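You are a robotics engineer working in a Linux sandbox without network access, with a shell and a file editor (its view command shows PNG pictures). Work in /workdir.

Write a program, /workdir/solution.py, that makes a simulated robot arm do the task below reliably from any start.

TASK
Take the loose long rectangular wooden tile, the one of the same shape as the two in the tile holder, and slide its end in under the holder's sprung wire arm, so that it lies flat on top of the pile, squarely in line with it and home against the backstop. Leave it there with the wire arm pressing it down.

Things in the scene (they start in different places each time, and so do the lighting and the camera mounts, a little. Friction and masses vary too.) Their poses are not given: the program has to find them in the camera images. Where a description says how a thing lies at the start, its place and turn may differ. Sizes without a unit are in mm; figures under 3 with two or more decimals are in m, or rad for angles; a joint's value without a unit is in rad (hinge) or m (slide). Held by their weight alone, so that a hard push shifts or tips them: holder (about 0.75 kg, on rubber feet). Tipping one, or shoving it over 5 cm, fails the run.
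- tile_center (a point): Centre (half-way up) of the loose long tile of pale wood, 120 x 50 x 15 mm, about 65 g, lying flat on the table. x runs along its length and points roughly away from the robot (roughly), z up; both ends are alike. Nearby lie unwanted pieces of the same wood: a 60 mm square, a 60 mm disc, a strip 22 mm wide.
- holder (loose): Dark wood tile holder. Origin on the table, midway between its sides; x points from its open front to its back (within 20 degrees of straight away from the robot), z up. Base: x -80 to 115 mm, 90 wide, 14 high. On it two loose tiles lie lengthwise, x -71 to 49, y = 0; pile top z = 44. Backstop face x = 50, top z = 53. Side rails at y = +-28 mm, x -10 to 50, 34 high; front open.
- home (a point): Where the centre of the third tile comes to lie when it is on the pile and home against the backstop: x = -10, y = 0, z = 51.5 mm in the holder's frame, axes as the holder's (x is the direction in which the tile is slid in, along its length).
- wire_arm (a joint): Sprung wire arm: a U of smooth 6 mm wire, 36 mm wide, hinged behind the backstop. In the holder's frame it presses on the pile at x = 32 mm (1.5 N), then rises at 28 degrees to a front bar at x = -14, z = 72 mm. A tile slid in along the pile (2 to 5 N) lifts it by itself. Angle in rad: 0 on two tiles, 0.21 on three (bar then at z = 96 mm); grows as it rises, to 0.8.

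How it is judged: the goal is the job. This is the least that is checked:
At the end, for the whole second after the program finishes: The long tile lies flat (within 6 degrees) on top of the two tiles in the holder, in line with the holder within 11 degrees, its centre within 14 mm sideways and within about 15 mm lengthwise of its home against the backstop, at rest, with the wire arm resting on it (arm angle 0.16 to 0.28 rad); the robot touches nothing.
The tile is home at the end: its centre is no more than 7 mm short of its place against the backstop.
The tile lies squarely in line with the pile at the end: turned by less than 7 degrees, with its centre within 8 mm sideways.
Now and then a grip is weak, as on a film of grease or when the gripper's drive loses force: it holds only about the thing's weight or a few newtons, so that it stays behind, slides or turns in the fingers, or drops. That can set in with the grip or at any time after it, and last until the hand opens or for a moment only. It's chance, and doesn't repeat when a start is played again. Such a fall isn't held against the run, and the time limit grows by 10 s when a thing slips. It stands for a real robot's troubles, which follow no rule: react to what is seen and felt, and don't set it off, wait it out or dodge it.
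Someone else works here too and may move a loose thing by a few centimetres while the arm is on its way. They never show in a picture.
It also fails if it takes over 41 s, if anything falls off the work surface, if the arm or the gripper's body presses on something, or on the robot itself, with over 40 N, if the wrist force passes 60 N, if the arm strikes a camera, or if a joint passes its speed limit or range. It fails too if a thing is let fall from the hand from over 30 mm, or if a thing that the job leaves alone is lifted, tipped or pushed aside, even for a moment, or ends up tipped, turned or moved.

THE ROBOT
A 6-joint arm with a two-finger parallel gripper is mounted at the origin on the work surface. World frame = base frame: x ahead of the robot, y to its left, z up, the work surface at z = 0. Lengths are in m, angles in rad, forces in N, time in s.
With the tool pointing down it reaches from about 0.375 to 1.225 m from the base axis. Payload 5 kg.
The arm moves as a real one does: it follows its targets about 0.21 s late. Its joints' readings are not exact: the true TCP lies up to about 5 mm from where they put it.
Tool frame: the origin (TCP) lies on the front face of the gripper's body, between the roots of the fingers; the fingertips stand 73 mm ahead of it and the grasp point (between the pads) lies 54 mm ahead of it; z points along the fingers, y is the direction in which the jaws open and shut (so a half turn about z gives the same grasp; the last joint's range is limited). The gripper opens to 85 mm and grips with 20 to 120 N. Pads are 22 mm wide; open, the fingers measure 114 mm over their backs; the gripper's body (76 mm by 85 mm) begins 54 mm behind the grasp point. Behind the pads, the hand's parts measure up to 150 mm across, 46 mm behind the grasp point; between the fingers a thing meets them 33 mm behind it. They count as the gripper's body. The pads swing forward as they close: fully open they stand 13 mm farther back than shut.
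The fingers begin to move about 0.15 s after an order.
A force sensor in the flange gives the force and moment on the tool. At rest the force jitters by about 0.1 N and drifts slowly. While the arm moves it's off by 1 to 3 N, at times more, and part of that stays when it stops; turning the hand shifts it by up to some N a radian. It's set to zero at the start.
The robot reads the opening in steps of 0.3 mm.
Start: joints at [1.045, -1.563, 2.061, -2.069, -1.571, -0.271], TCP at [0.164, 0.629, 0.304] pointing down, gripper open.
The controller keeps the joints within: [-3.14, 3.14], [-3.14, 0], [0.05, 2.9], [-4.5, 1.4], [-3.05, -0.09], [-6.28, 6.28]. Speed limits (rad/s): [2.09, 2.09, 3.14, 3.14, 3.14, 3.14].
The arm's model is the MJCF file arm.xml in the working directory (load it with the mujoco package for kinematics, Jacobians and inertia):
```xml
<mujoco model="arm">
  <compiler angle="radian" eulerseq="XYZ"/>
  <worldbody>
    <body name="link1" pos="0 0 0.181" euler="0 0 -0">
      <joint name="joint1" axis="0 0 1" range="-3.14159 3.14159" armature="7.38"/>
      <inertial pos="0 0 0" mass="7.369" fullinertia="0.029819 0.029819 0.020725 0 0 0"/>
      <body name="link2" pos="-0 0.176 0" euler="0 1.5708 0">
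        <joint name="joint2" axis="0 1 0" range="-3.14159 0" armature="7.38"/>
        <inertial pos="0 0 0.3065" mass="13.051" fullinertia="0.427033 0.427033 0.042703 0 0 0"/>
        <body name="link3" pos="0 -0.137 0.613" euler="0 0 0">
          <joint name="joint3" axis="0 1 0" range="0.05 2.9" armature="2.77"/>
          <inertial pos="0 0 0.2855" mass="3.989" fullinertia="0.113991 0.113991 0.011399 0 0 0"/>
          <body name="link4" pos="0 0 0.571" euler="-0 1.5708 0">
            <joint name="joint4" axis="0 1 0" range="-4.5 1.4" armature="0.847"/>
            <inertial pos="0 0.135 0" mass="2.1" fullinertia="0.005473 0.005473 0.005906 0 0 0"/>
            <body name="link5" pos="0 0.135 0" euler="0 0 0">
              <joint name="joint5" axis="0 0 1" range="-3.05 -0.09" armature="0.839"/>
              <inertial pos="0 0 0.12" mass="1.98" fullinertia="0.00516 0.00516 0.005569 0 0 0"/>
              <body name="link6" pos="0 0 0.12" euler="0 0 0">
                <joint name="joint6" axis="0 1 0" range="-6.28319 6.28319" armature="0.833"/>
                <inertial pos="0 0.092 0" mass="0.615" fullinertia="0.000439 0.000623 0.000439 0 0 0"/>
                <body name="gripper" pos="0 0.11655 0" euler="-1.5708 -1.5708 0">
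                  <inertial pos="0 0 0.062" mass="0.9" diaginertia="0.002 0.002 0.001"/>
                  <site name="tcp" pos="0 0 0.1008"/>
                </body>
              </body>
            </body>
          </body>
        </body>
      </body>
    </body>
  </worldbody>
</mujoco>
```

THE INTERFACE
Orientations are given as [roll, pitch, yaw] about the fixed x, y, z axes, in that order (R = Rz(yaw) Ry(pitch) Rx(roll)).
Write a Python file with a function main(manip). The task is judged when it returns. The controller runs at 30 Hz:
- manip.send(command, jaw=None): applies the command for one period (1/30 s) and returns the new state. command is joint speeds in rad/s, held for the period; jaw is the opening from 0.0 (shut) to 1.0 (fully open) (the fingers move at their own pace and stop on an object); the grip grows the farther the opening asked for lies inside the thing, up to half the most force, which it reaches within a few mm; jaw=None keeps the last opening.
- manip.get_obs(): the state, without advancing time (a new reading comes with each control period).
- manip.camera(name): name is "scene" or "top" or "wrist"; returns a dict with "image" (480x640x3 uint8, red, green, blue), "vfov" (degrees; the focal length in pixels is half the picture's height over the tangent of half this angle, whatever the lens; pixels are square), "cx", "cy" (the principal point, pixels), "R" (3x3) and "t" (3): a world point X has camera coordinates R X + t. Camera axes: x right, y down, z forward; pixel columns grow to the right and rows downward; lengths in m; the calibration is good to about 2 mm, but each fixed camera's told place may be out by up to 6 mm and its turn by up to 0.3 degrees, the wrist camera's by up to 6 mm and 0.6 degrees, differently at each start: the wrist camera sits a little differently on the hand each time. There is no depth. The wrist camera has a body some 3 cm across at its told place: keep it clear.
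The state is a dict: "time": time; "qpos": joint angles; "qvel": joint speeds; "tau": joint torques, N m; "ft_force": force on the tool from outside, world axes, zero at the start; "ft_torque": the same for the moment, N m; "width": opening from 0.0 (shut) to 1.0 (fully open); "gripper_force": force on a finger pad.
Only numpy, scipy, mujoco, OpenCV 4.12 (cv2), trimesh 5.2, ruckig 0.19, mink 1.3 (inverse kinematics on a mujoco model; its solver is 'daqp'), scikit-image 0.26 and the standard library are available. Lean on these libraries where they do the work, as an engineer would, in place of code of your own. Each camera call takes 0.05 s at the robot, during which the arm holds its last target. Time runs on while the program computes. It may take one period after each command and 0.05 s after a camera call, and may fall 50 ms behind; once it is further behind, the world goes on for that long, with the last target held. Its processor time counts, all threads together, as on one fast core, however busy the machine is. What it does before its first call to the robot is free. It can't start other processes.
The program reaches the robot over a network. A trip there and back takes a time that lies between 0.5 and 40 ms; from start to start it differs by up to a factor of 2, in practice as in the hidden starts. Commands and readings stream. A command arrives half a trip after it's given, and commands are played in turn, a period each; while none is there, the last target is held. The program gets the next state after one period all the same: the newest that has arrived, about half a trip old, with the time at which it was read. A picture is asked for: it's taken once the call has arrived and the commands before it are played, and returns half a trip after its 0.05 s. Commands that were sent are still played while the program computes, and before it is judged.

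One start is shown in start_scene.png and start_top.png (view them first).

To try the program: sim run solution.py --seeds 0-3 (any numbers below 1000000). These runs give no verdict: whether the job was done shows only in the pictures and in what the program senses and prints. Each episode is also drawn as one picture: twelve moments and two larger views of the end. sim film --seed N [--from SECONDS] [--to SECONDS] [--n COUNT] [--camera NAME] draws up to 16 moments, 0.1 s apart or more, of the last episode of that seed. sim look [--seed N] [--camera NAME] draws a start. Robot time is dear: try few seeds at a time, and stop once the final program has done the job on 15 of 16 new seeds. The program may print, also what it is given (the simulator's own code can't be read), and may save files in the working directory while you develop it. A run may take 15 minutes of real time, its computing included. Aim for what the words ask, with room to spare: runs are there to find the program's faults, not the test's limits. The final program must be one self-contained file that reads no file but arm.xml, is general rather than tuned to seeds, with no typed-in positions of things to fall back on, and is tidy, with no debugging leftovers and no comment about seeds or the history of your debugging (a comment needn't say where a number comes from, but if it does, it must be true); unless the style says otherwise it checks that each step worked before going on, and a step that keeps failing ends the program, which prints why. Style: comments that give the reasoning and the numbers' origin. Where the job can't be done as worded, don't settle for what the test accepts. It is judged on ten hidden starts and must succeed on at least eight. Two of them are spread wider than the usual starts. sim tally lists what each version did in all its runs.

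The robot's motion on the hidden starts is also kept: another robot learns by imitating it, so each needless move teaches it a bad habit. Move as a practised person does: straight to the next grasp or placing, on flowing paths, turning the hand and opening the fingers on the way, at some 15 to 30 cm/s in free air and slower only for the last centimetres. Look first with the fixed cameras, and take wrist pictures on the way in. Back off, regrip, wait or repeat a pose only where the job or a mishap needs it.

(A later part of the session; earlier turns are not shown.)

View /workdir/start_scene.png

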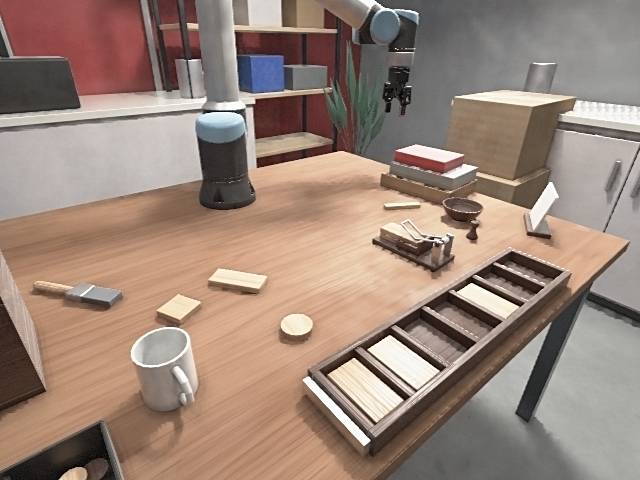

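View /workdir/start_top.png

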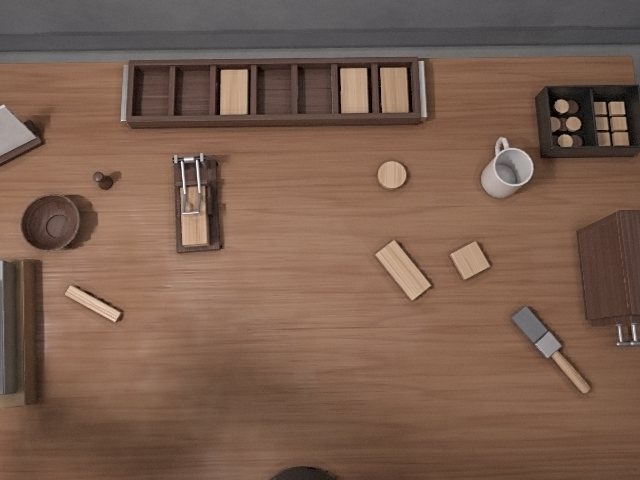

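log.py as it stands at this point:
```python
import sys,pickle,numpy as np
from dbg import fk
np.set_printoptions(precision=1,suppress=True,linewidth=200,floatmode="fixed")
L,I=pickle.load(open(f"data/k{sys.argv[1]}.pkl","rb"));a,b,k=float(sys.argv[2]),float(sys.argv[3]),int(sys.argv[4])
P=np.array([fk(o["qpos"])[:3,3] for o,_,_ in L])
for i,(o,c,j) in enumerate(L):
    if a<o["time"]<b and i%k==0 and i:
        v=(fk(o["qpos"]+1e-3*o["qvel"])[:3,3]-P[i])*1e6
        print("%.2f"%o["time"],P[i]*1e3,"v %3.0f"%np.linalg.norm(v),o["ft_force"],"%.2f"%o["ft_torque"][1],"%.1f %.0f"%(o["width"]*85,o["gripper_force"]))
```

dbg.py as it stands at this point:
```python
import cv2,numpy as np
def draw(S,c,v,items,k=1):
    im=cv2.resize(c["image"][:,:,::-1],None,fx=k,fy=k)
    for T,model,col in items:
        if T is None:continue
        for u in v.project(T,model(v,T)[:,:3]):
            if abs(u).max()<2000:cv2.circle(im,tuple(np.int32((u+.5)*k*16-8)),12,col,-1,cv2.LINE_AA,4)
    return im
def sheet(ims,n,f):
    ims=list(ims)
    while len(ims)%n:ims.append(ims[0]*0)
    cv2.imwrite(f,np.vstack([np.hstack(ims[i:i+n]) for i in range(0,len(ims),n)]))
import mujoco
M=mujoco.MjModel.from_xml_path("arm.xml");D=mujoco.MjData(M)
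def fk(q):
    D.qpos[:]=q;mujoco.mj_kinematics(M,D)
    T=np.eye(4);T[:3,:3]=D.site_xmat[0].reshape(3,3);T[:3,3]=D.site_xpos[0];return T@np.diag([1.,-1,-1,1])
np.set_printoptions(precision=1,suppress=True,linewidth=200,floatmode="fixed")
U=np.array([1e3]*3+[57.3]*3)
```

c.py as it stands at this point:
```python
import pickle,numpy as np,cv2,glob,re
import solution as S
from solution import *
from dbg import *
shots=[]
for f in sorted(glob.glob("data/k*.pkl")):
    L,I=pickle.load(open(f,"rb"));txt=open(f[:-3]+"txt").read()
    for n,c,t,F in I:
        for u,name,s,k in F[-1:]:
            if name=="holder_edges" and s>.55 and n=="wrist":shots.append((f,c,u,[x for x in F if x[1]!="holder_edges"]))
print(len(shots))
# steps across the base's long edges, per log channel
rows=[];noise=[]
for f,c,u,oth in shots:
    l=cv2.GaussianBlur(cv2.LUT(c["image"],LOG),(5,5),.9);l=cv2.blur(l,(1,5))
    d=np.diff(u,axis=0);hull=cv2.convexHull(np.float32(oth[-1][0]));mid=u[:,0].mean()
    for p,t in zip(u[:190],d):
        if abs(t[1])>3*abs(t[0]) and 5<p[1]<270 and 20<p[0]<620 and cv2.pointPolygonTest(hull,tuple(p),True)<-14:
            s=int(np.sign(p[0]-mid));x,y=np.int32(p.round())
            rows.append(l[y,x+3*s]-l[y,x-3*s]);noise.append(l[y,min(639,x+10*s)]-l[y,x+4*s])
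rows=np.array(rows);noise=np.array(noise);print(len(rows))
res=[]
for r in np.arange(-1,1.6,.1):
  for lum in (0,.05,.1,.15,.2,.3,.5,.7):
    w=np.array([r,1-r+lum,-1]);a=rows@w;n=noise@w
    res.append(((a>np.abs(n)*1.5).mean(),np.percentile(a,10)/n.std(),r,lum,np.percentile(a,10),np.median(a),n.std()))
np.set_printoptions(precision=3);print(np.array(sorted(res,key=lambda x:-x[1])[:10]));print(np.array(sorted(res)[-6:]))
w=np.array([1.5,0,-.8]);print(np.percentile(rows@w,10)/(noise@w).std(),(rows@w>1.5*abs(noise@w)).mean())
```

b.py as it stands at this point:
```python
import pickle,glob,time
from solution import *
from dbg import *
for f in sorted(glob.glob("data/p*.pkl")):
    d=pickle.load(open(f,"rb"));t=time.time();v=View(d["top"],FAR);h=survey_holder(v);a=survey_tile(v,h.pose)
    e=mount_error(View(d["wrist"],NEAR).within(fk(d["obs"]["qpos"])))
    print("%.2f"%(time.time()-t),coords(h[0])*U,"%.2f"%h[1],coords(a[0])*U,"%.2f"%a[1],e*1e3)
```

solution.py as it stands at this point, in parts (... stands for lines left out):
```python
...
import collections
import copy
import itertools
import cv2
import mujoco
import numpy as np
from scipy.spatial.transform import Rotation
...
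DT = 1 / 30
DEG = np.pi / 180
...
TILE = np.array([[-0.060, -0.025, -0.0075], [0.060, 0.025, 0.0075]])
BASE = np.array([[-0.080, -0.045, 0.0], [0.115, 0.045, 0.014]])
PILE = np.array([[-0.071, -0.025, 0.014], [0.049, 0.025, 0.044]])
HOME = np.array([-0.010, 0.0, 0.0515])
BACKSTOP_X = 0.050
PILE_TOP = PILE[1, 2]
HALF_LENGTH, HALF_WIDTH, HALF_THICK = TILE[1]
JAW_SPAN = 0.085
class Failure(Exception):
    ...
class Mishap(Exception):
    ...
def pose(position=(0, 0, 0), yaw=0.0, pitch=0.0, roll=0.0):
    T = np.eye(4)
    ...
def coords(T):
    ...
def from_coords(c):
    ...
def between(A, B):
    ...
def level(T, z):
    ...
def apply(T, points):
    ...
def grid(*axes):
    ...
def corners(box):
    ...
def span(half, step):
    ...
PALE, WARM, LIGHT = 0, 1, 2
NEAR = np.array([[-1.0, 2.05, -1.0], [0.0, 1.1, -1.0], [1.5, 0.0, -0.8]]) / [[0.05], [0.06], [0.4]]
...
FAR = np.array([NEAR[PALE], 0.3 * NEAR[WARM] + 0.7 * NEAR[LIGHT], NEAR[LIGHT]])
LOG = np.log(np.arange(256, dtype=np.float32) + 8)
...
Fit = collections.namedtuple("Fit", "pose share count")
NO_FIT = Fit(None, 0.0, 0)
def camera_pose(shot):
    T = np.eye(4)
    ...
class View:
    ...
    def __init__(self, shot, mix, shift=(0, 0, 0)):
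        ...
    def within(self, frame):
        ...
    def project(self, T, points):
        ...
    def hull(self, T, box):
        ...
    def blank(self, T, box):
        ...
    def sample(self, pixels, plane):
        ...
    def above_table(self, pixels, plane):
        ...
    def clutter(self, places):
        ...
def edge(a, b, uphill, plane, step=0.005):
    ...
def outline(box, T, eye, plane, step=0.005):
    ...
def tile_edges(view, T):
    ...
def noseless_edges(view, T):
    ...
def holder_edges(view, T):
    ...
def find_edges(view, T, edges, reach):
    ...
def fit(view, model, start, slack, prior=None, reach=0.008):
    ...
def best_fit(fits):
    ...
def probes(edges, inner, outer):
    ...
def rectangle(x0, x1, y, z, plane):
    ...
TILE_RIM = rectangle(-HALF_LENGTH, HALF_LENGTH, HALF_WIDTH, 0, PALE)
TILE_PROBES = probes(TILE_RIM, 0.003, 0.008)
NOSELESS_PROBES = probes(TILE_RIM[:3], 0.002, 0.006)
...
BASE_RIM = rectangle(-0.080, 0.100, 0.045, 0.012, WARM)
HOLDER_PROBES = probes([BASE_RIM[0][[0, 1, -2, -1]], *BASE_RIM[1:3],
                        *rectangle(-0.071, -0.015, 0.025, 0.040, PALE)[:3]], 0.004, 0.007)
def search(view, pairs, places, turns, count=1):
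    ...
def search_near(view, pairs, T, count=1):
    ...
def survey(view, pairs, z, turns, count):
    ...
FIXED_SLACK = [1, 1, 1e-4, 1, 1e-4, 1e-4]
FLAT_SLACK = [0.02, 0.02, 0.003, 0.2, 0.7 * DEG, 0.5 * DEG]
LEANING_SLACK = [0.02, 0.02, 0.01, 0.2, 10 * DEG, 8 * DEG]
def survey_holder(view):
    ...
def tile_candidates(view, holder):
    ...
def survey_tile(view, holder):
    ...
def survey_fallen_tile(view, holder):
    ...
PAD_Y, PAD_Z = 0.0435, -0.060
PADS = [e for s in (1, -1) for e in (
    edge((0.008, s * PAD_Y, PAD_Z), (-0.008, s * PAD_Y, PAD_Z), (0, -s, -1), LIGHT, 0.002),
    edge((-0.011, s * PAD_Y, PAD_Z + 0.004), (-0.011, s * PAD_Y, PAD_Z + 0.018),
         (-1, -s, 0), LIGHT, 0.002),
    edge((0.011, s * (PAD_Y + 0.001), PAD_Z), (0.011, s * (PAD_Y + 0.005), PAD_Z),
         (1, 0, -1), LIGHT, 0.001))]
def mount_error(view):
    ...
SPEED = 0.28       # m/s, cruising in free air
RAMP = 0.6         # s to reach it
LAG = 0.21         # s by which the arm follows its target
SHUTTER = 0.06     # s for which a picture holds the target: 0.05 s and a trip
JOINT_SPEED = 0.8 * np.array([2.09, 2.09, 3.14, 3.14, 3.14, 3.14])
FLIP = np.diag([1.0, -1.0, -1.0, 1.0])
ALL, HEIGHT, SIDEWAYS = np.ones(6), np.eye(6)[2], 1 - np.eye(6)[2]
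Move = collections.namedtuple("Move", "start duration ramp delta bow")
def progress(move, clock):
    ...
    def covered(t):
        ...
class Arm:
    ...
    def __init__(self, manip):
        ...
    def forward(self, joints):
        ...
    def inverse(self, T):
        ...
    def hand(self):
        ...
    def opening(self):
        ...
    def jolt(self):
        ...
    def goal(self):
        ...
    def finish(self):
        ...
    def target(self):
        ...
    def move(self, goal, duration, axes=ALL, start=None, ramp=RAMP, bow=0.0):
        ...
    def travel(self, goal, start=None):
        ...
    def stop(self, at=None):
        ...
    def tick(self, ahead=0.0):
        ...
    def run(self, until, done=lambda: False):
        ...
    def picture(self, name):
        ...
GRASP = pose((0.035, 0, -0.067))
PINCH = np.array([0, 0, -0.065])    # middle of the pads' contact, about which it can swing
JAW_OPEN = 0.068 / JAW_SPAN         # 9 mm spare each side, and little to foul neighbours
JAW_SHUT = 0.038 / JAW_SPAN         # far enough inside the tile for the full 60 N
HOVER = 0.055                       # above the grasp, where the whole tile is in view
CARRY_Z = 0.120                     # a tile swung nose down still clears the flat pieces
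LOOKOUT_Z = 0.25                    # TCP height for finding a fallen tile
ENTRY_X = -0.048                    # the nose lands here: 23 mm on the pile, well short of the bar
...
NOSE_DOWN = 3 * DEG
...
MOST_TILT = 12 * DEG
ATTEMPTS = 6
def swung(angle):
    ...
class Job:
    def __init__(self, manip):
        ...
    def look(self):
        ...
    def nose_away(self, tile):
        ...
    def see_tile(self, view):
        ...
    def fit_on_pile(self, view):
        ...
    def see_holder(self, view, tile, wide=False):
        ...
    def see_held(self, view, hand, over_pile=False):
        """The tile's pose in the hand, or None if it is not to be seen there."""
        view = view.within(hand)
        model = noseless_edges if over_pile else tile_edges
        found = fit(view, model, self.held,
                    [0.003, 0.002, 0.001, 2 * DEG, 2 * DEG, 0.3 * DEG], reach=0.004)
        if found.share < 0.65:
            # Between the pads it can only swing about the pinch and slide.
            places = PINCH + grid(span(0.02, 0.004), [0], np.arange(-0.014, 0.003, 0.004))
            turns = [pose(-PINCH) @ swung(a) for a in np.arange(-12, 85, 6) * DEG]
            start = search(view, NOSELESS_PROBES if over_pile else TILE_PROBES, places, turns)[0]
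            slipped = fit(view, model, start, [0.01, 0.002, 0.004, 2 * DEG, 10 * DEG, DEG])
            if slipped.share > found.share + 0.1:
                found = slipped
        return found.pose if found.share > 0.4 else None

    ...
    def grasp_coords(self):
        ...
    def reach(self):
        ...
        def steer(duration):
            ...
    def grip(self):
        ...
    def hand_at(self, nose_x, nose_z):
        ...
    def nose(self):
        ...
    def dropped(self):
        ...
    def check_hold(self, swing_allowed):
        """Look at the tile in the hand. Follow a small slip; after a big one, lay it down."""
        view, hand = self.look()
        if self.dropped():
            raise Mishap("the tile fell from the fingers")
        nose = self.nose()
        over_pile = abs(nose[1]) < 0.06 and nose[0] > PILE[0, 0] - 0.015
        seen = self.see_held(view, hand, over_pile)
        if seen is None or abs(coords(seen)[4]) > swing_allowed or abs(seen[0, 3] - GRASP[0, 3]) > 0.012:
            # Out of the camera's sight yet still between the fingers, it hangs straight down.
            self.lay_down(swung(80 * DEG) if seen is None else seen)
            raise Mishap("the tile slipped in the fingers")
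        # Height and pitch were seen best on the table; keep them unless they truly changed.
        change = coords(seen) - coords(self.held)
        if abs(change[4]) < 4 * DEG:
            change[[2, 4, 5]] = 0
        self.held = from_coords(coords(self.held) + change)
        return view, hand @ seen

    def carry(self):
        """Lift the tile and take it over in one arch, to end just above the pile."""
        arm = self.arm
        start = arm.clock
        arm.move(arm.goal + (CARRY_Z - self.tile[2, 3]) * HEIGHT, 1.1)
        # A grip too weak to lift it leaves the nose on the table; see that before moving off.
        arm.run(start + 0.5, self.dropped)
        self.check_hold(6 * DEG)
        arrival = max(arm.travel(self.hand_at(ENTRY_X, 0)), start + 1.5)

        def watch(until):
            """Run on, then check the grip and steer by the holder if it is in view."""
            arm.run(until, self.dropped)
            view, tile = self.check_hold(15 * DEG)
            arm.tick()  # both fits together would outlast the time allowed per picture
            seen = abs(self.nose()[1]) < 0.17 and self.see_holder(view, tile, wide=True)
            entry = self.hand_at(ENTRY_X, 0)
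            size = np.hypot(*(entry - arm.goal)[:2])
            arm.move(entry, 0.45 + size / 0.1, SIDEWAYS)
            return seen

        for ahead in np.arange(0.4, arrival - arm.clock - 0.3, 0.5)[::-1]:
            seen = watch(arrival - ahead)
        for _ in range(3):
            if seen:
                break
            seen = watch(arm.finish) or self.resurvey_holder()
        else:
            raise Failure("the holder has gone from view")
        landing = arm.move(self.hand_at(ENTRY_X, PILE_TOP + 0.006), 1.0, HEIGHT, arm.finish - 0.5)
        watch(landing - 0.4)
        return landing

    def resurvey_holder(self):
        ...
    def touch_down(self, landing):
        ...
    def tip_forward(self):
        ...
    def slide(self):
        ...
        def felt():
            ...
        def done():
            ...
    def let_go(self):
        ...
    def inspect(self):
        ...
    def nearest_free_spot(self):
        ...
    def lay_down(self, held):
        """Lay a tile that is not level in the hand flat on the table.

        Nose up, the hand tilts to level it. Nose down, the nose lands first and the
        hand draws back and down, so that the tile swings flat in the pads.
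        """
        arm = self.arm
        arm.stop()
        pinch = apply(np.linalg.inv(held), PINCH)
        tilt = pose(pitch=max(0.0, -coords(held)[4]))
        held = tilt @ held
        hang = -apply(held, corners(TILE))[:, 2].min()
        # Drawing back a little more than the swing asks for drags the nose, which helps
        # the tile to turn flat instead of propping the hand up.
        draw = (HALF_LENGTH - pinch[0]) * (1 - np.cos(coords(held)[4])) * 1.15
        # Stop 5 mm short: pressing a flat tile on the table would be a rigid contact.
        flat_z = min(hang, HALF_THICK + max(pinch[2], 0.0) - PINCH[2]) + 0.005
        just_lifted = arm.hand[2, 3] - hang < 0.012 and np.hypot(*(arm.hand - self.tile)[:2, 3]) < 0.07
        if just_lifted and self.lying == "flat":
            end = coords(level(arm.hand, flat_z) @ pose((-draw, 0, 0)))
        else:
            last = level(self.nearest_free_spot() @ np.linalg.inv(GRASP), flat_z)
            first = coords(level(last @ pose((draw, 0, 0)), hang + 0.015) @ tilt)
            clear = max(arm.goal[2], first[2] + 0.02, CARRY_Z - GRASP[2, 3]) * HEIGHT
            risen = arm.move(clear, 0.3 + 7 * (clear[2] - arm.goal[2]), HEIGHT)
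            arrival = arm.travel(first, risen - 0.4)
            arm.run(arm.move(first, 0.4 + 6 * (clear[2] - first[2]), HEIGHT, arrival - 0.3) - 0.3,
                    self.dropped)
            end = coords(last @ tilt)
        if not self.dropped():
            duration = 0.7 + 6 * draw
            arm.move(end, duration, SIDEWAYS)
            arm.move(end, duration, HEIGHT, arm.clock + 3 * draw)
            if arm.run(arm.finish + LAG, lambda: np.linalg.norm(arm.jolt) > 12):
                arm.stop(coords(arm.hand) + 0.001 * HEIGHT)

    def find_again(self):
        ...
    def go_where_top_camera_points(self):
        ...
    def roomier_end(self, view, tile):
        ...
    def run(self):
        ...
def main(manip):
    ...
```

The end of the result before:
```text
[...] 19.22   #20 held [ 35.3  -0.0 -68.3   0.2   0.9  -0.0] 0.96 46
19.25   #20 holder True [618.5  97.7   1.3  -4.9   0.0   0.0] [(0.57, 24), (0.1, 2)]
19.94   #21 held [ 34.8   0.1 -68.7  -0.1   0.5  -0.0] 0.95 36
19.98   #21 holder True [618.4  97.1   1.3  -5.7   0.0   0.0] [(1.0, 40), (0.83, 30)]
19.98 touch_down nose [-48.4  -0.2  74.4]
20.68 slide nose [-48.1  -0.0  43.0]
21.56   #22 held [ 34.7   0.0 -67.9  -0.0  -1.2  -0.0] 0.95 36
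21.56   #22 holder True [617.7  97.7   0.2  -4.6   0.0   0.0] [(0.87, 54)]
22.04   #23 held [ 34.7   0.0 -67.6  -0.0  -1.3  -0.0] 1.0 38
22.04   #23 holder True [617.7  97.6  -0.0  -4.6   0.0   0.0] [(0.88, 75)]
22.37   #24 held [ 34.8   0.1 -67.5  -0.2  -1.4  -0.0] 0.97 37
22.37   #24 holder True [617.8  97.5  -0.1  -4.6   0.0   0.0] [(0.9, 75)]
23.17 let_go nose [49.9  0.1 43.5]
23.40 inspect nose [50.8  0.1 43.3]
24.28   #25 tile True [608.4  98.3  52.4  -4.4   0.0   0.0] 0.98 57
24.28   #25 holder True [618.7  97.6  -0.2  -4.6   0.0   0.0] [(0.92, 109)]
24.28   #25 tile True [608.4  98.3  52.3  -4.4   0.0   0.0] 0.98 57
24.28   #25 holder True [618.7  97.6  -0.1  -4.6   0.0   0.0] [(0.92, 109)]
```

```bash
cd /workdir; sim film --seed 2 --from 10.5 --to 21 --n 16; sim film --seed 1 --from 6.6 --to 10.4 --n 16; python log.py 79732 6.9 9.8 3
```

```text
picture: /workdir/pics/part_0_2.png
picture: /workdir/pics/part_1_1.png
6.97 [ 410.7 -101.9  186.9] v 288 [-4.9  0.2 -0.2] -0.08 49.7 1
7.08 [417.1 -73.9 186.9] v 285 [-4.4  0.8 -0.0] -0.00 49.7 2
7.23 [424.8 -31.7 187.0] v 193 [-4.1  1.0 -1.4] -0.01 49.7 1
7.33 [427.7 -17.3 187.9] v 119 [-5.1 -0.1 -0.8] 0.06 49.7 1
7.43 [433.9  -6.8 191.1] v 147 [-5.1 -0.5 -0.7] 0.09 49.7 0
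7.53 [445.9   5.6 195.1] v 208 [-5.3 -1.0 -0.5] 0.10 49.7 0
7.63 [462.4  20.6 197.8] v 232 [-4.6 -0.5  0.4] -0.00 49.7 0
7.73 [478.5  35.3 198.2] v 195 [-4.1 -0.1  1.4] -0.10 49.7 0
7.83 [490.0  46.1 195.5] v 126 [-4.4  1.0  1.0] -0.11 49.7 0
7.93 [495.7  51.9 190.2] v  78 [-3.8 -0.2  0.7] -0.07 49.7 0
8.03 [497.2  54.4 184.8] v  46 [-4.1  0.3  0.2] -0.06 49.7 0
8.13 [495.3  55.0 181.6] v  42 [-3.3  0.3  0.3] -0.06 49.7 0
8.23 [490.1  54.8 179.6] v  70 [-3.5  0.8 -0.2] -0.05 49.7 0
8.33 [481.7  53.8 177.2] v 104 [-3.4 -0.1  0.6] -0.04 49.7 0
8.43 [470.7  52.5 172.5] v 136 [-3.4  0.4  0.3] -0.01 49.7 0
8.53 [458.2  50.9 164.4] v 161 [-4.6  0.2  0.7] 0.02 49.7 0
8.63 [445.9  49.3 153.1] v 175 [-4.5  0.4  0.9] 0.05 49.7 0
8.73 [435.0  48.0 139.4] v 174 [-3.7 -0.2 -0.1] 0.07 49.7 0
8.83 [426.7  47.0 125.1] v 159 [-4.4 -0.4  0.5] 0.08 49.7 0
8.93 [421.3  46.4 111.6] v 129 [-5.1  0.1 -1.0] 0.08 49.7 0
9.03 [418.4  46.1 100.6] v  95 [-4.2 -0.4 -0.4] 0.06 49.7 0
9.13 [417.0  46.0  92.9] v  63 [-4.5 -0.1  0.3] 0.02 49.7 0
9.23 [416.4  46.0  88.3] v  33 [-4.0  0.3  0.4] 0.03 49.7 0
9.33 [416.2  46.0  86.2] v  14 [-4.4  0.5  0.8] 0.02 49.7 0
9.43 [416.7  45.7  85.8] v   5 [-10.9   2.1  26.8] 1.85 49.7 13
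9.53 [416.8  45.7  86.1] v   4 [-5.3  0.9  9.1] 0.19 49.7 4
9.63 [416.4  45.8  86.3] v   4 [-4.1  0.3  0.2] 0.04 60.3 0
9.73 [416.5  45.8  86.6] v   4 [-4.3  0.3  0.5] 0.02 68.1 0
```

View /workdir/pics/part_0_2.png

View /workdir/pics/part_1_1.png

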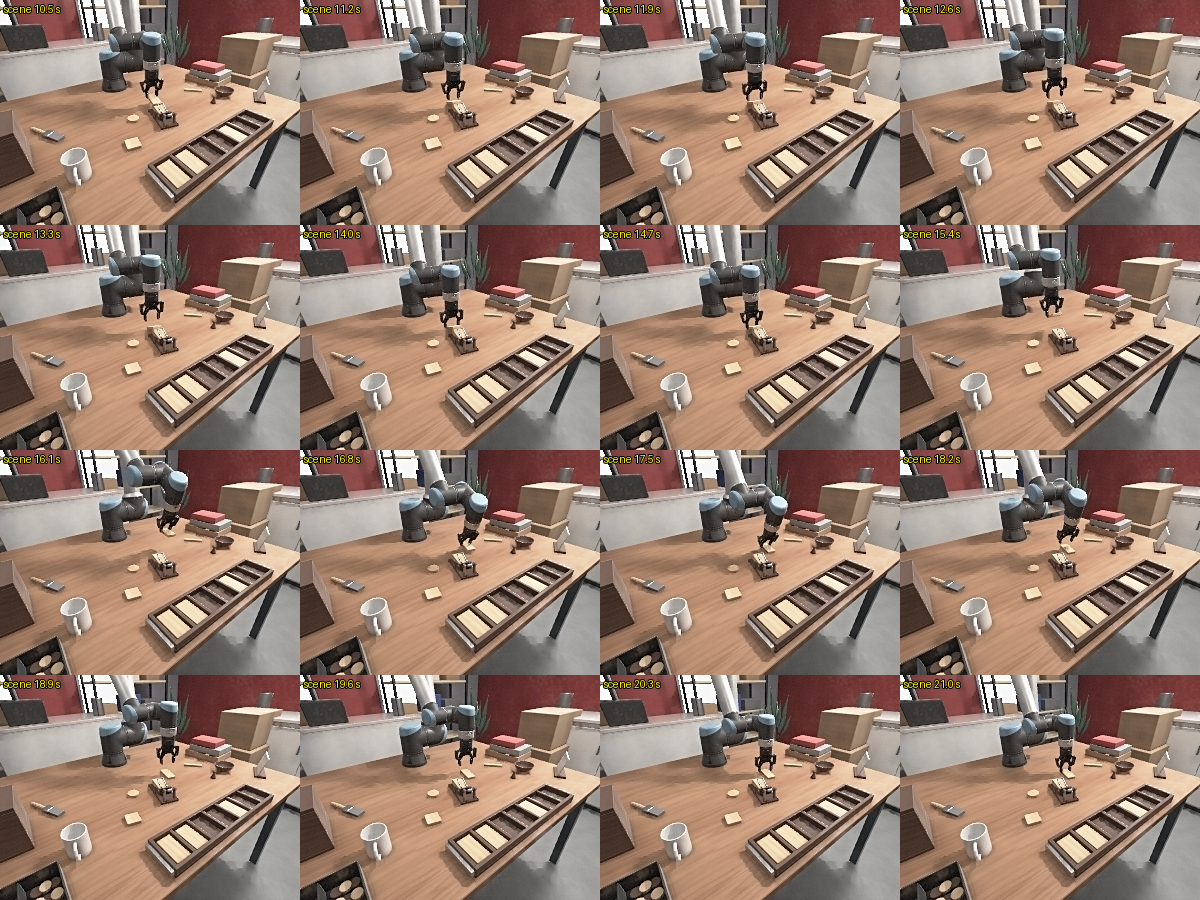

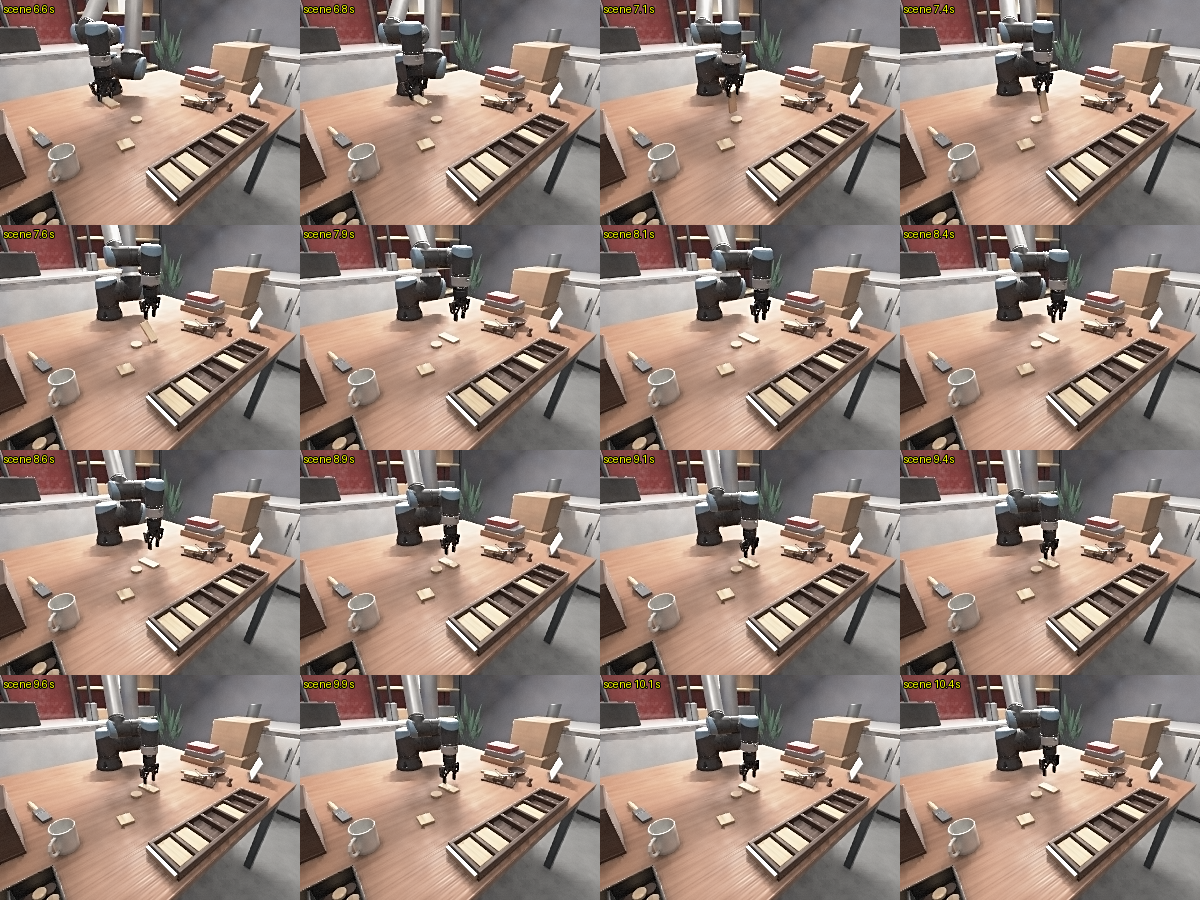

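```bash
cd /workdir; python - <<'E'
s=open("solution.py").read()
def rep(a,b):
    global s
    assert s.count(a)==1,(s.count(a),a)
    s=s.replace(a,b)
rep('''            if arm.run(arm.finish + LAG, lambda: np.linalg.norm(arm.jolt) > 12):''','''            if arm.run(arm.finish + LAG, lambda: self.dropped() or np.linalg.norm(arm.jolt) > 12):''')
rep("        if found.share < 0.65:\n            # Between","        if found.share < 0.6:\n            # Between")
rep("            if slipped.share > found.share + 0.1:","            # Pale things below hide some edges, so a poor fit alone is no proof of a slip.\n            if slipped.share > max(0.6, found.share + 0.15):")
rep("return found.pose if found.share > 0.4 else None","return found.pose if found.share > 0.35 else None")
rep('''        # Height and pitch were seen best on the table; keep them unless they truly changed.
        change = coords(seen) - coords(self.held)
        if abs(change[4]) < 4 * DEG:
            change[[2, 4, 5]] = 0
        self.held = from_coords(coords(self.held) + change)
''','''        # The pose seen on the table is the best; keep it unless the change exceeds the noise.
        change = np.abs(coords(seen) - coords(self.held))
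        if change[:2].max() > 0.002 or change[3] > 1.5 * DEG or change[4] > 4 * DEG:
            self.held = seen
''')
open("solution.py","w").write(s)
E
rm cfg.json; for s in $(seq 100 139); do sim look --seed $s --camera top; done > looks.txt; tail -2 looks.txt
cat > c.py <<'E'
import pickle,glob,numpy as np,cv2,solution as S
from solution import *
from dbg import *
P=[pickle.load(open(f,"rb"))["top"] for f in sorted(glob.glob("data/p*.pkl"))]
R=Rotation.from_matrix([p["R"] for p in P]).mean().as_matrix();eye=np.mean([-p["R"].T@p["t"] for p in P],0)
ims=[]
for k,l in enumerate(open("looks.txt")):
    c=dict(P[0],R=R,t=-R@eye,image=cv2.imread(l.split()[-1])[:,:,::-1].copy());v=View(c,FAR)
    h=survey_holder(v);a=survey_tile(v,h.pose)
    con=np.median(v.above_table(v.project(a.pose,grid(span(.04,.01),span(.01,.01),[0]))[None],PALE))
    print(100+k,"%.2f %.2f contrast %.2f"%(h.share,a.share,con),(coords(h.pose)*U)[[0,1,3]],(coords(a.pose)*U)[[0,1,3]])
    ims.append(draw(S,c,v,[(h.pose,holder_edges,(0,255,0)),(a.pose,tile_edges,(255,0,0))])[90:370,100:540])
sheet([cv2.resize(i,None,fx=.85,fy=.85) for i in ims],5,"m.png")
E
python c.py
```

View /workdir/m.png

```text
picture: /workdir/pics/look_47.png
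picture: /workdir/pics/look_48.png
100 0.95 1.00 contrast 2.35 [554.1 238.3 -17.7] [ 516.1 -142.4  -17.4]
101 0.87 0.99 contrast 2.38 [621.0 140.9  -2.9] [ 336.5 -429.3  -28.9]
102 0.84 0.97 contrast 2.11 [562.2 239.7  -7.2] [ 429.3 -354.9   31.5]
103 0.89 0.93 contrast 2.61 [517.1 176.2  14.4] [ 396.9 -220.5  -13.8]
104 0.92 1.00 contrast 3.32 [616.0 250.4 -16.4] [ 474.8 -142.5  -12.4]
105 0.80 1.00 contrast 1.28 [655.7 205.7  -3.2] [ 592.5 -322.5  -20.3]
106 0.76 0.99 contrast 1.57 [639.9  36.7  -5.5] [ 652.9 -177.0  -48.6]
107 0.79 0.97 contrast 2.42 [642.9 125.9   9.0] [ 620.4 -225.1   17.2]
108 0.85 1.00 contrast 2.64 [627.3  58.7 -10.1] [ 439.3 -436.4  -10.9]
109 0.88 1.00 contrast 2.77 [485.6 263.2  -1.5] [ 584.7 -246.1   46.8]
110 0.90 1.00 contrast 1.81 [500.3 120.7  15.1] [ 557.6 -162.6   16.2]
111 0.86 0.89 contrast 1.78 [505.3 146.7  11.3] [ 485.3 -305.1   24.2]
112 0.82 0.99 contrast 1.61 [606.6 259.7 -23.1] [ 627.8 -189.3   -4.9]
113 0.84 1.00 contrast 2.43 [547.6  52.4  -0.6] [ 638.6 -247.4   -1.4]
114 0.70 0.86 contrast 2.62 [637.1 121.3   7.2] [ 395.8 -347.5   22.7]
115 0.81 0.95 contrast 2.58 [564.5  68.3  11.1] [ 461.0 -208.1    9.3]
116 0.90 1.00 contrast 2.08 [491.9 211.0  18.6] [ 610.0 -129.1  -25.4]
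117 0.86 0.96 contrast 1.91 [582.0  57.5  -4.8] [ 584.5 -295.5   26.5]
118 0.89 1.00 contrast 2.66 [596.6 103.5 -14.1] [ 626.9 -353.7  -16.1]
119 0.84 0.93 contrast 2.60 [586.6 267.2 -15.2] [ 462.8 -236.3  -20.6]
120 0.88 1.00 contrast 2.22 [606.5  39.5  10.8] [ 618.9 -283.1   12.1]
121 0.87 1.00 contrast 1.97 [513.1 230.6   4.0] [ 529.1 -414.2   16.3]
122 0.82 0.99 contrast 1.60 [567.8 147.3 -11.5] [ 459.5 -407.9    7.8]
123 0.89 1.00 contrast 2.48 [525.6  63.0 -11.2] [ 549.6 -279.5  -19.0]
124 0.77 0.99 contrast 2.26 [604.9 182.3   1.6] [ 552.9 -221.7  -19.4]
125 0.83 1.00 contrast 2.47 [547.6  49.9 -11.6] [ 628.7 -301.0  -51.6]
126 0.87 0.96 contrast 2.32 [506.8 286.0  18.9] [ 488.6 -163.3  -12.8]
127 0.84 0.95 contrast 1.88 [540.1 194.5 -10.3] [ 647.9 -277.6    2.9]
128 0.83 0.96 contrast 2.21 [581.4 232.4  -4.1] [ 721.5 -139.6   -5.2]
129 0.88 0.89 contrast 2.69 [561.0 175.0  12.2] [ 448.4 -130.1    2.3]
130 0.89 0.88 contrast 1.67 [586.1   3.8  -5.9] [ 536.6 -207.9  -16.9]
131 0.87 1.00 contrast 1.96 [601.4 116.9 -22.3] [ 543.6 -334.0  -61.2]
132 0.78 1.00 contrast 3.07 [469.8 218.7  16.1] [ 685.2 -120.2    2.0]
133 0.85 0.96 contrast 3.39 [610.2  71.8  -5.3] [ 510.6 -309.9  -24.8]
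134 0.89 1.00 contrast 1.95 [591.2 239.2  15.5] [ 446.2 -152.1  -45.4]
135 0.84 1.00 contrast 1.89 [535.5  13.4  19.9] [ 480.0 -127.6  -33.2]
136 0.86 1.00 contrast 2.27 [504.9  71.0  -5.5] [539.5 -82.6  -4.8]
137 0.91 1.00 contrast 2.31 [640.9 108.3   4.7] [ 518.7 -254.8  -23.5]
138 0.84 1.00 contrast 2.81 [522.7 188.1  13.2] [ 588.7 -205.5  -13.6]
139 0.92 0.99 contrast 1.64 [535.5 140.1 -19.3] [ 641.3 -108.2   -5.6]
```

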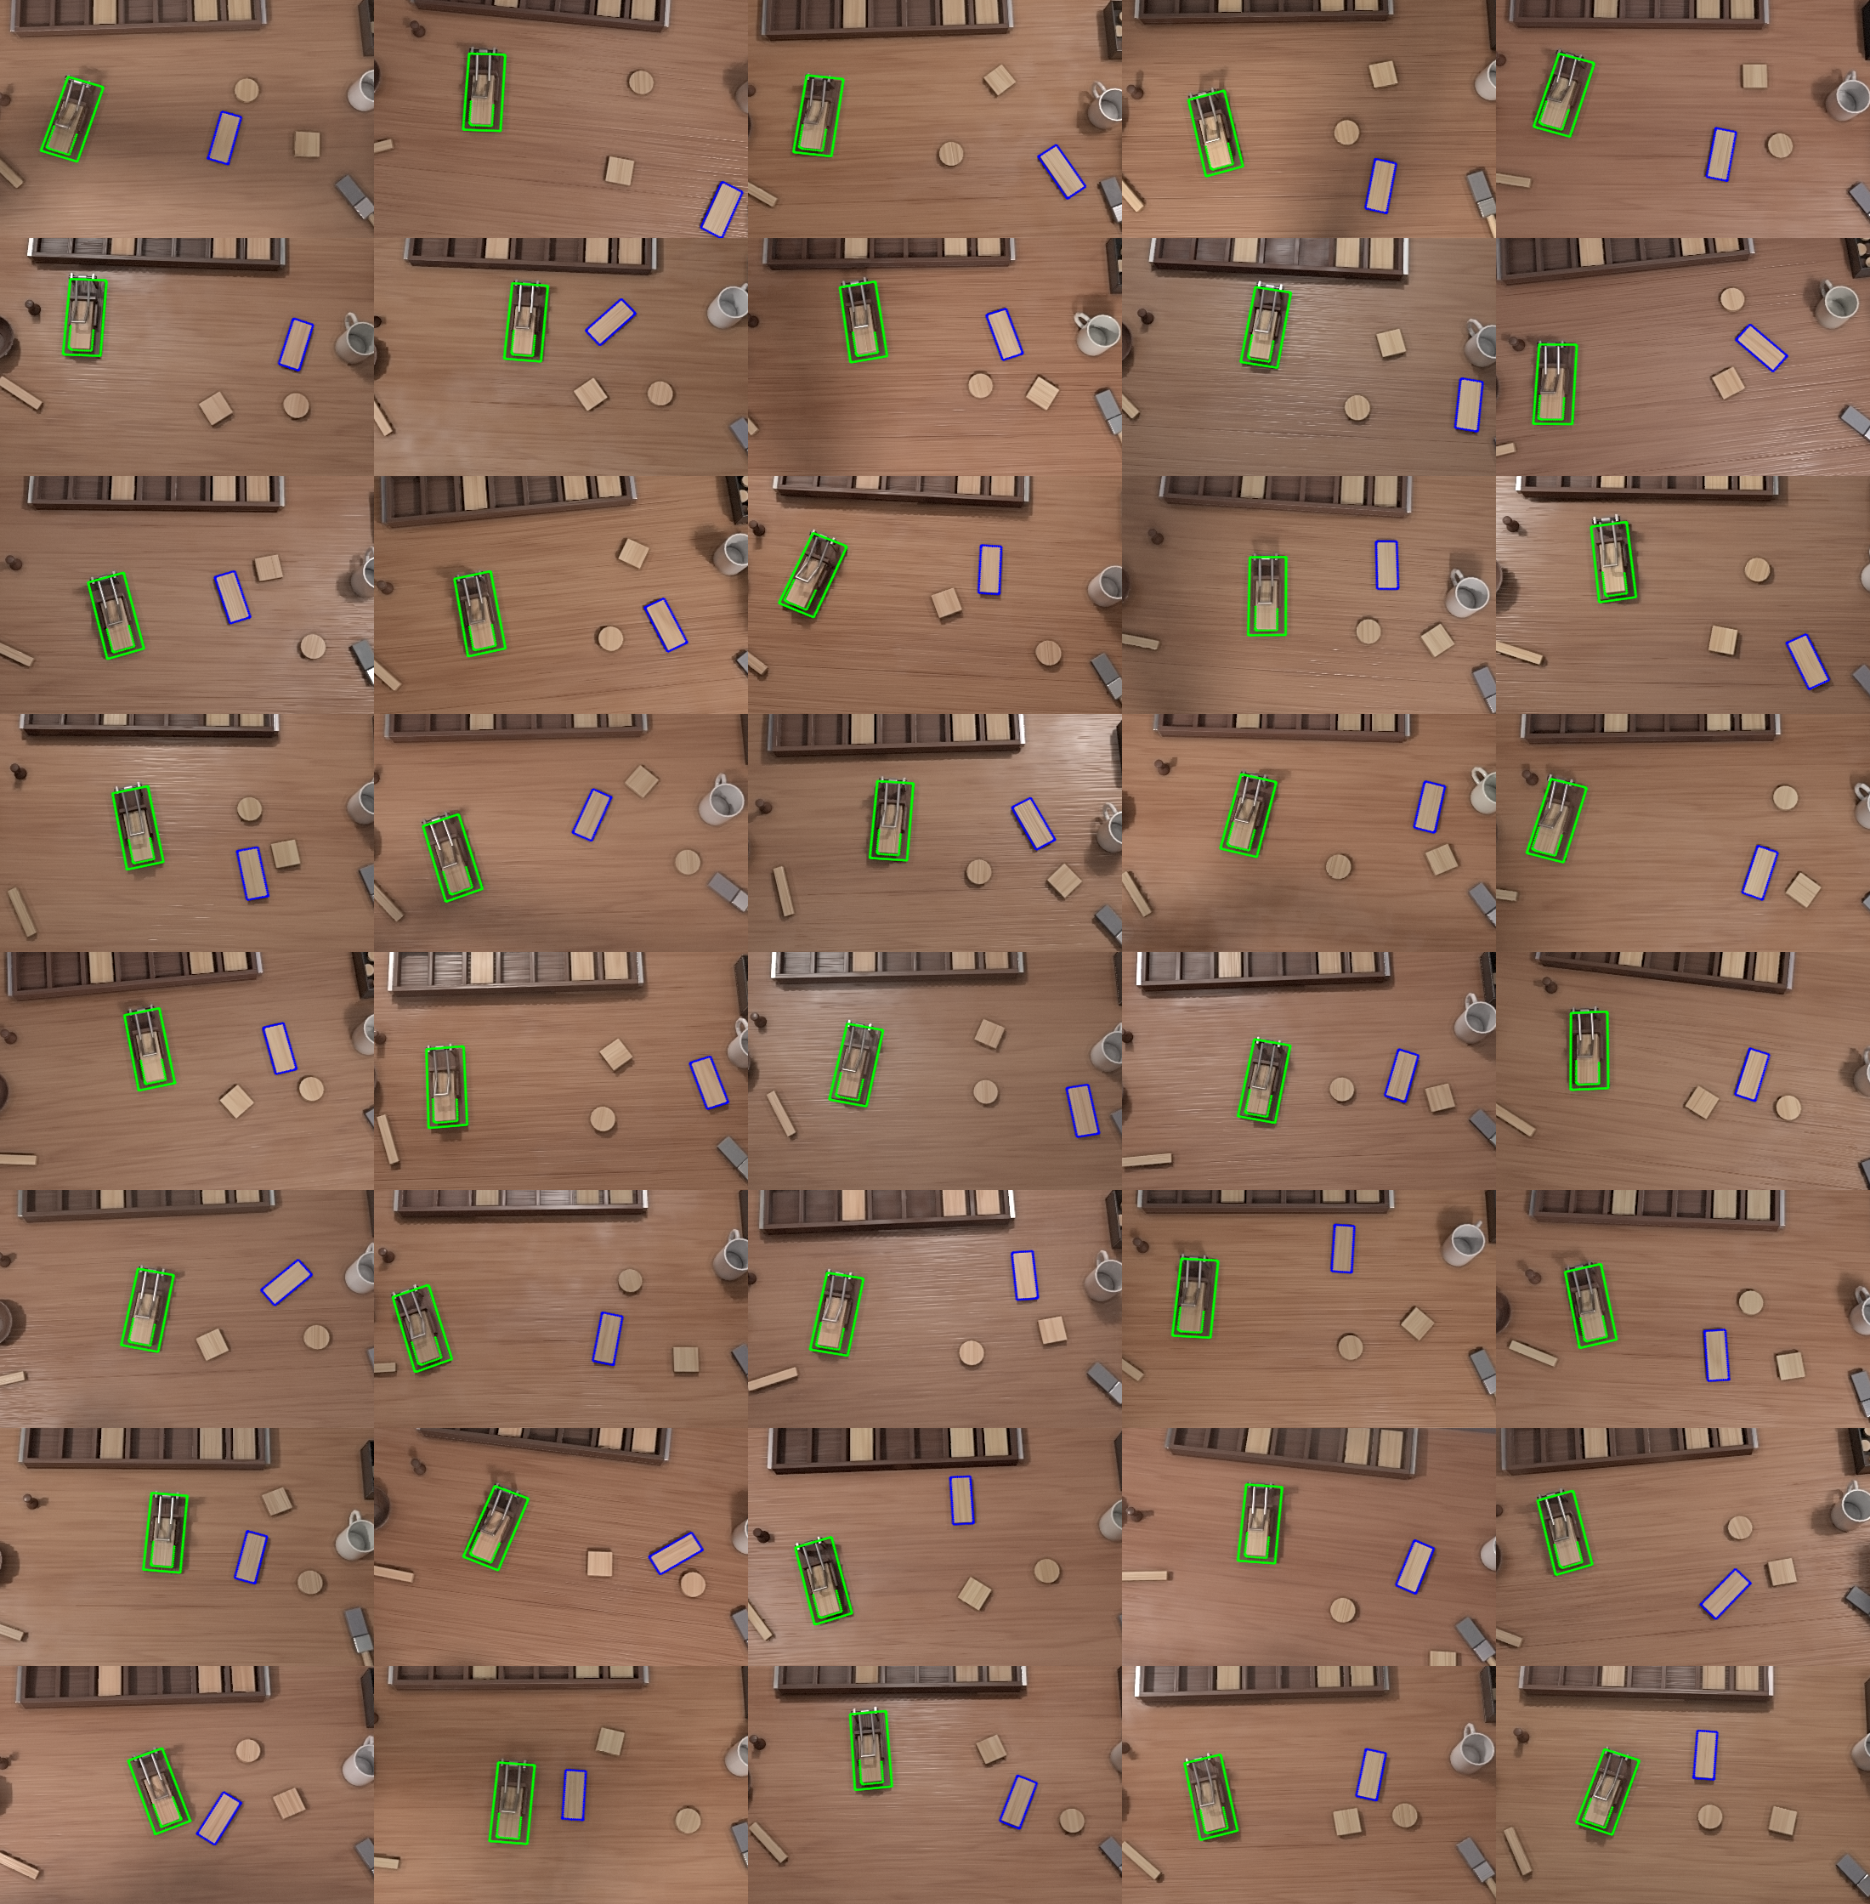

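```bash
cd /workdir; python - <<'E'
s=open("solution.py").read()
s=s.replace("        for ahead in np.arange(0.4,","        seen = False\n        for ahead in np.arange(0.4,")
open("solution.py","w").write(s)
E
mkdir -p old; mv data/k* old/; sim run dev.py --seeds 101,109,131,132,135,136 | grep -v drawn; for f in data/k*.txt; do echo == $f; grep -E "holder|nose" $f | cut -c1-75; done
```

```text
seed 101: ran (15.79 s, 0.17 s of it while the program computed)
  peaks (forces smoothed over 0.04 s; joint_speed as a share of its limit): {'wrist_N': 15.45, 'joint_speed': 0.35}
  printed:
    The tile is home: 0.2 mm short of the backstop, -0.0 mm sideways, turned -0.0 degrees.
    key 3266 mount [ 4.2 -0.1 -1.3]
seed 109: ran (15.47 s, 0.07 s of it while the program computed)
  peaks (forces smoothed over 0.04 s; joint_speed as a share of its limit): {'wrist_N': 11.61, 'joint_speed': 0.35}
  printed:
    The tile is home: 1.6 mm short of the backstop, 0.1 mm sideways, turned -0.1 degrees.
    key 56473 mount [-0.1  5.0  0.4]
seed 131: ran (14.92 s, 0.11 s of it while the program computed)
  peaks (forces smoothed over 0.04 s; joint_speed as a share of its limit): {'wrist_N': 12.67, 'joint_speed': 0.32}
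  printed:
    The tile is home: 0.4 mm short of the backstop, -0.2 mm sideways, turned 0.1 degrees.
    key 36864 mount [-1.3 -2.9  2.9]
seed 132: ran (23.63 s, 0.7 s of it while the program computed)
  peaks (forces smoothed over 0.04 s; joint_speed as a share of its limit): {'wrist_N': 11.6, 'joint_speed': 0.28}
  printed:
    Trying again: the tile is not on the pile.
    Giving up: the tile was lost, or lies in a way that cannot be grasped.
    key 77901 mount [ 1.9  1.7 -0.7]
seed 135: ran (13.31 s, 0.15 s of it while the program computed)
  peaks (forces smoothed over 0.04 s; joint_speed as a share of its limit): {'wrist_N': 17.78, 'joint_speed': 0.35}
  printed:
    The tile is home: 1.3 mm short of the backstop, -0.3 mm sideways, turned 0.1 degrees.
    key 99872 mount [ 2.5 -2.6  7.0]
seed 136: ran (13.41 s, 0.08 s of it while the program computed)
  peaks (forces smoothed over 0.04 s; joint_speed as a share of its limit): {'wrist_N': 17.58, 'joint_speed': 0.34}; upsets: ['tile was moved 29 mm at 3.0 s']
  printed:
    The tile is home: 1.3 mm short of the backstop, 0.1 mm sideways, turned 0.4 degrees.
    key 92657 mount [ 0.6 -5.6  3.5]
6 run
== data/k3266.txt
0.34 reach nose [-347.3  585.6  229.5]
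5.62 grip nose [-193.6 -600.6    1.9]
6.19 carry nose [-193.1 -600.9    0.1]
9.17   #10 holder True [576.7 163.6   0.2   4.8   0.0   0.0] [(0.31, 17), (
9.90   #11 holder True [579.0 163.4   0.2   4.3   0.0   0.0] [(0.22, 11), (
9.90 touch_down nose [-50.2  -0.2  75.0]
10.57 slide nose [-48.2  -0.0  43.7]
11.46   #12 holder True [578.1 163.3  -0.5   4.4   0.0   0.0] [(0.97, 61)]
11.96   #13 holder True [578.1 163.0  -0.7   4.4   0.0   0.0] [(0.98, 84)]
12.28   #14 holder True [578.2 162.9  -0.7   4.4   0.0   0.0] [(0.98, 84)]
13.12 let_go nose [50.3 -0.0 43.7]
13.35 inspect nose [51.3 -0.0 43.5]
14.25   #15 holder True [579.5 162.8  -0.5   4.4   0.0   0.0] [(0.98, 119)]
14.25   #15 holder True [579.5 162.8  -0.5   4.4   0.0   0.0] [(0.98, 119)]
== data/k36864.txt
0.27 reach nose [-491.7  481.3  229.4]
5.30 grip nose [ 174.4 -473.4    2.6]
5.82 carry nose [ 174.5 -473.1    1.1]
8.39   #10 holder True [556.9 143.5   1.0 -13.0   0.0   0.0] [(0.17, 11), (
9.18   #11 holder True [558.8 139.6   0.7 -12.6   0.0   0.0] [(0.41, 20), (
9.18 touch_down nose [-50.6   3.4  73.5]
9.81 slide nose [-48.3   0.5  44.3]
10.70   #12 holder True [560.6 138.2   0.8 -13.4   0.0   0.0] [(0.97, 57)]
11.22   #13 holder True [560.3 137.9   0.7 -13.6   0.0   0.0] [(0.93, 79)]
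11.51   #14 holder True [560.3 137.8   0.7 -13.6   0.0   0.0] [(0.89, 73)]
12.28 let_go nose [49.4 -0.1 43.3]
12.51 inspect nose [50.3  0.0 43.2]
13.39   #15 holder True [561.5 137.6   1.8 -13.6   0.0   0.0] [(0.97, 114)]
13.39   #15 holder True [561.4 137.6   1.8 -13.6   0.0   0.0] [(0.97, 113)]
== data/k56473.txt
0.24 reach nose [-371.3  435.0  229.5]
5.29 grip nose [ 157.9 -445.2    2.1]
5.85 carry nose [ 158.2 -445.5    0.2]
8.30   #9 holder False [502.4 243.3   0.0  -7.1  -0.0   0.0] [(0.17, 13), (
8.79   #10 holder True [510.0 253.0   0.2  -6.6   0.0   0.0] [(0.41, 30), (
9.58   #11 holder True [511.0 253.1   0.5  -6.4   0.0   0.0] [(0.23, 7), (0
9.58 touch_down nose [-49.0  -0.5  75.2]
10.25 slide nose [-48.0  -0.0  43.7]
11.15   #12 holder True [510.5 253.3  -0.1  -6.5   0.0   0.0] [(0.98, 60)]
11.64   #13 holder True [510.4 253.3  -0.3  -6.6   0.0   0.0] [(1.0, 83)]
11.97   #14 holder True [510.4 253.3  -0.4  -6.5   0.0   0.0] [(1.0, 82)]
12.80 let_go nose [50.4  0.0 43.6]
13.03 inspect nose [51.4  0.1 43.5]
13.93   #15 holder True [513.4 252.5  -0.2  -6.5   0.0   0.0] [(0.99, 116)]
13.93   #15 holder True [513.6 252.5  -0.2  -6.5   0.0   0.0] [(1.0, 117)]
== data/k77901.txt
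0.28 reach nose [-165.6  558.8  229.5]
4.98 grip nose [ 172.1 -396.5    3.1]
5.54 carry nose [ 172.5 -396.6    1.2]
7.50   #8 holder True [489.8 230.5   1.5  15.2   0.0   0.0] [(0.37, 33), (0
7.99   #9 holder False [489.8 230.5   1.5  15.2   0.0   0.0] [(0.27, 21), (
8.58   #10 holder True [492.5 229.0   1.5  15.6   0.0   0.0] [(0.23, 10), (
9.31   #11 holder True [495.6 230.0   1.2  15.9   0.0   0.0] [(0.34, 13), (
9.31 touch_down nose [-51.2   0.2  75.4]
9.97 slide nose [-48.3   0.0  43.7]
10.87   #12 holder True [496.1 230.2   0.7  15.5   0.0   0.0] [(0.82, 50)]
11.40   #13 holder True [496.6 230.5   0.5  15.7   0.0   0.0] [(0.87, 73)]
11.69   #14 holder True [496.6 230.5   0.6  15.7   0.0   0.0] [(0.83, 70)]
12.39 let_go nose [48.2  0.0 43.4]
12.62 inspect nose [49.2  0.0 43.3]
13.53 find_again nose [ 49.3  -0.0 100.0]
13.53 let_go nose [ 49.3  -0.0 100.0]
== data/k92657.txt
0.24 reach nose [-357.0  619.3  229.4]
5.09 grip nose [ 119.5 -180.4    2.4]
5.61 carry nose [ 120.0 -180.7    0.6]
6.88   #8 holder True [488.2  70.6   0.5  -5.0   0.0   0.0] [(0.19, 19), (0
7.38   #9 holder True [486.4  66.6   0.2  -5.4   0.0   0.0] [(0.55, 33), (0
8.09   #10 holder True [488.5  65.9   0.6  -5.9   0.0   0.0] [(0.45, 39), (
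8.09 touch_down nose [-55.2  -0.3  65.9]
8.39 slide nose [-54.4  -0.3  44.3]
9.32   #11 holder True [489.0  66.4   0.2  -4.9   0.0   0.0] [(0.97, 67)]
9.83   #12 holder True [489.1  66.5  -0.2  -4.9   0.0   0.0] [(0.91, 82)]
10.18   #13 holder True [489.2  66.5  -0.3  -4.9   0.0   0.0] [(0.91, 80)]
10.75 let_go nose [46.2  0.2 46.8]
10.98 inspect nose [47.3  0.1 46.8]
11.88   #14 holder True [490.7  66.5   0.3  -4.8   0.0   0.0] [(0.94, 117)]
11.88   #14 holder True [490.7  66.5   0.3  -4.8   0.0   0.0] [(0.94, 117)]
== data/k99872.txt
0.32 reach nose [-95.6 792.3 229.5]
4.67 grip nose [ -56.6 -160.3    2.8]
5.23 carry nose [ -56.1 -160.9    0.6]
6.42   #7 holder True [543.5  14.2   1.3  18.9   0.0   0.0] [(0.14, 16), (0
6.92   #8 holder True [545.1   9.8   0.2  19.8   0.0   0.0] [(0.64, 52), (0
7.68   #9 holder True [546.2  10.3   1.0  20.1   0.0   0.0] [(0.9, 43), (0.
7.68 touch_down nose [-52.7   0.3  64.4]
8.08 slide nose [-50.7   0.2  43.3]
8.97   #10 holder True [545.5   9.8   0.3  19.9   0.0   0.0] [(0.94, 65)]
9.51   #11 holder True [545.6   9.8   0.2  19.9   0.0   0.0] [(0.97, 89)]
9.83   #12 holder True [545.6   9.8   0.1  19.9   0.0   0.0] [(0.96, 85)]
10.63 let_go nose [49.5  0.2 45.9]
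10.87 inspect nose [50.6  0.1 45.9]
11.77   #13 holder True [548.4  11.2   0.2  20.0   0.0   0.0] [(0.92, 117)]
11.77   #13 holder True [548.5  11.2   0.3  20.0   0.0   0.0] [(0.93, 118)]
```

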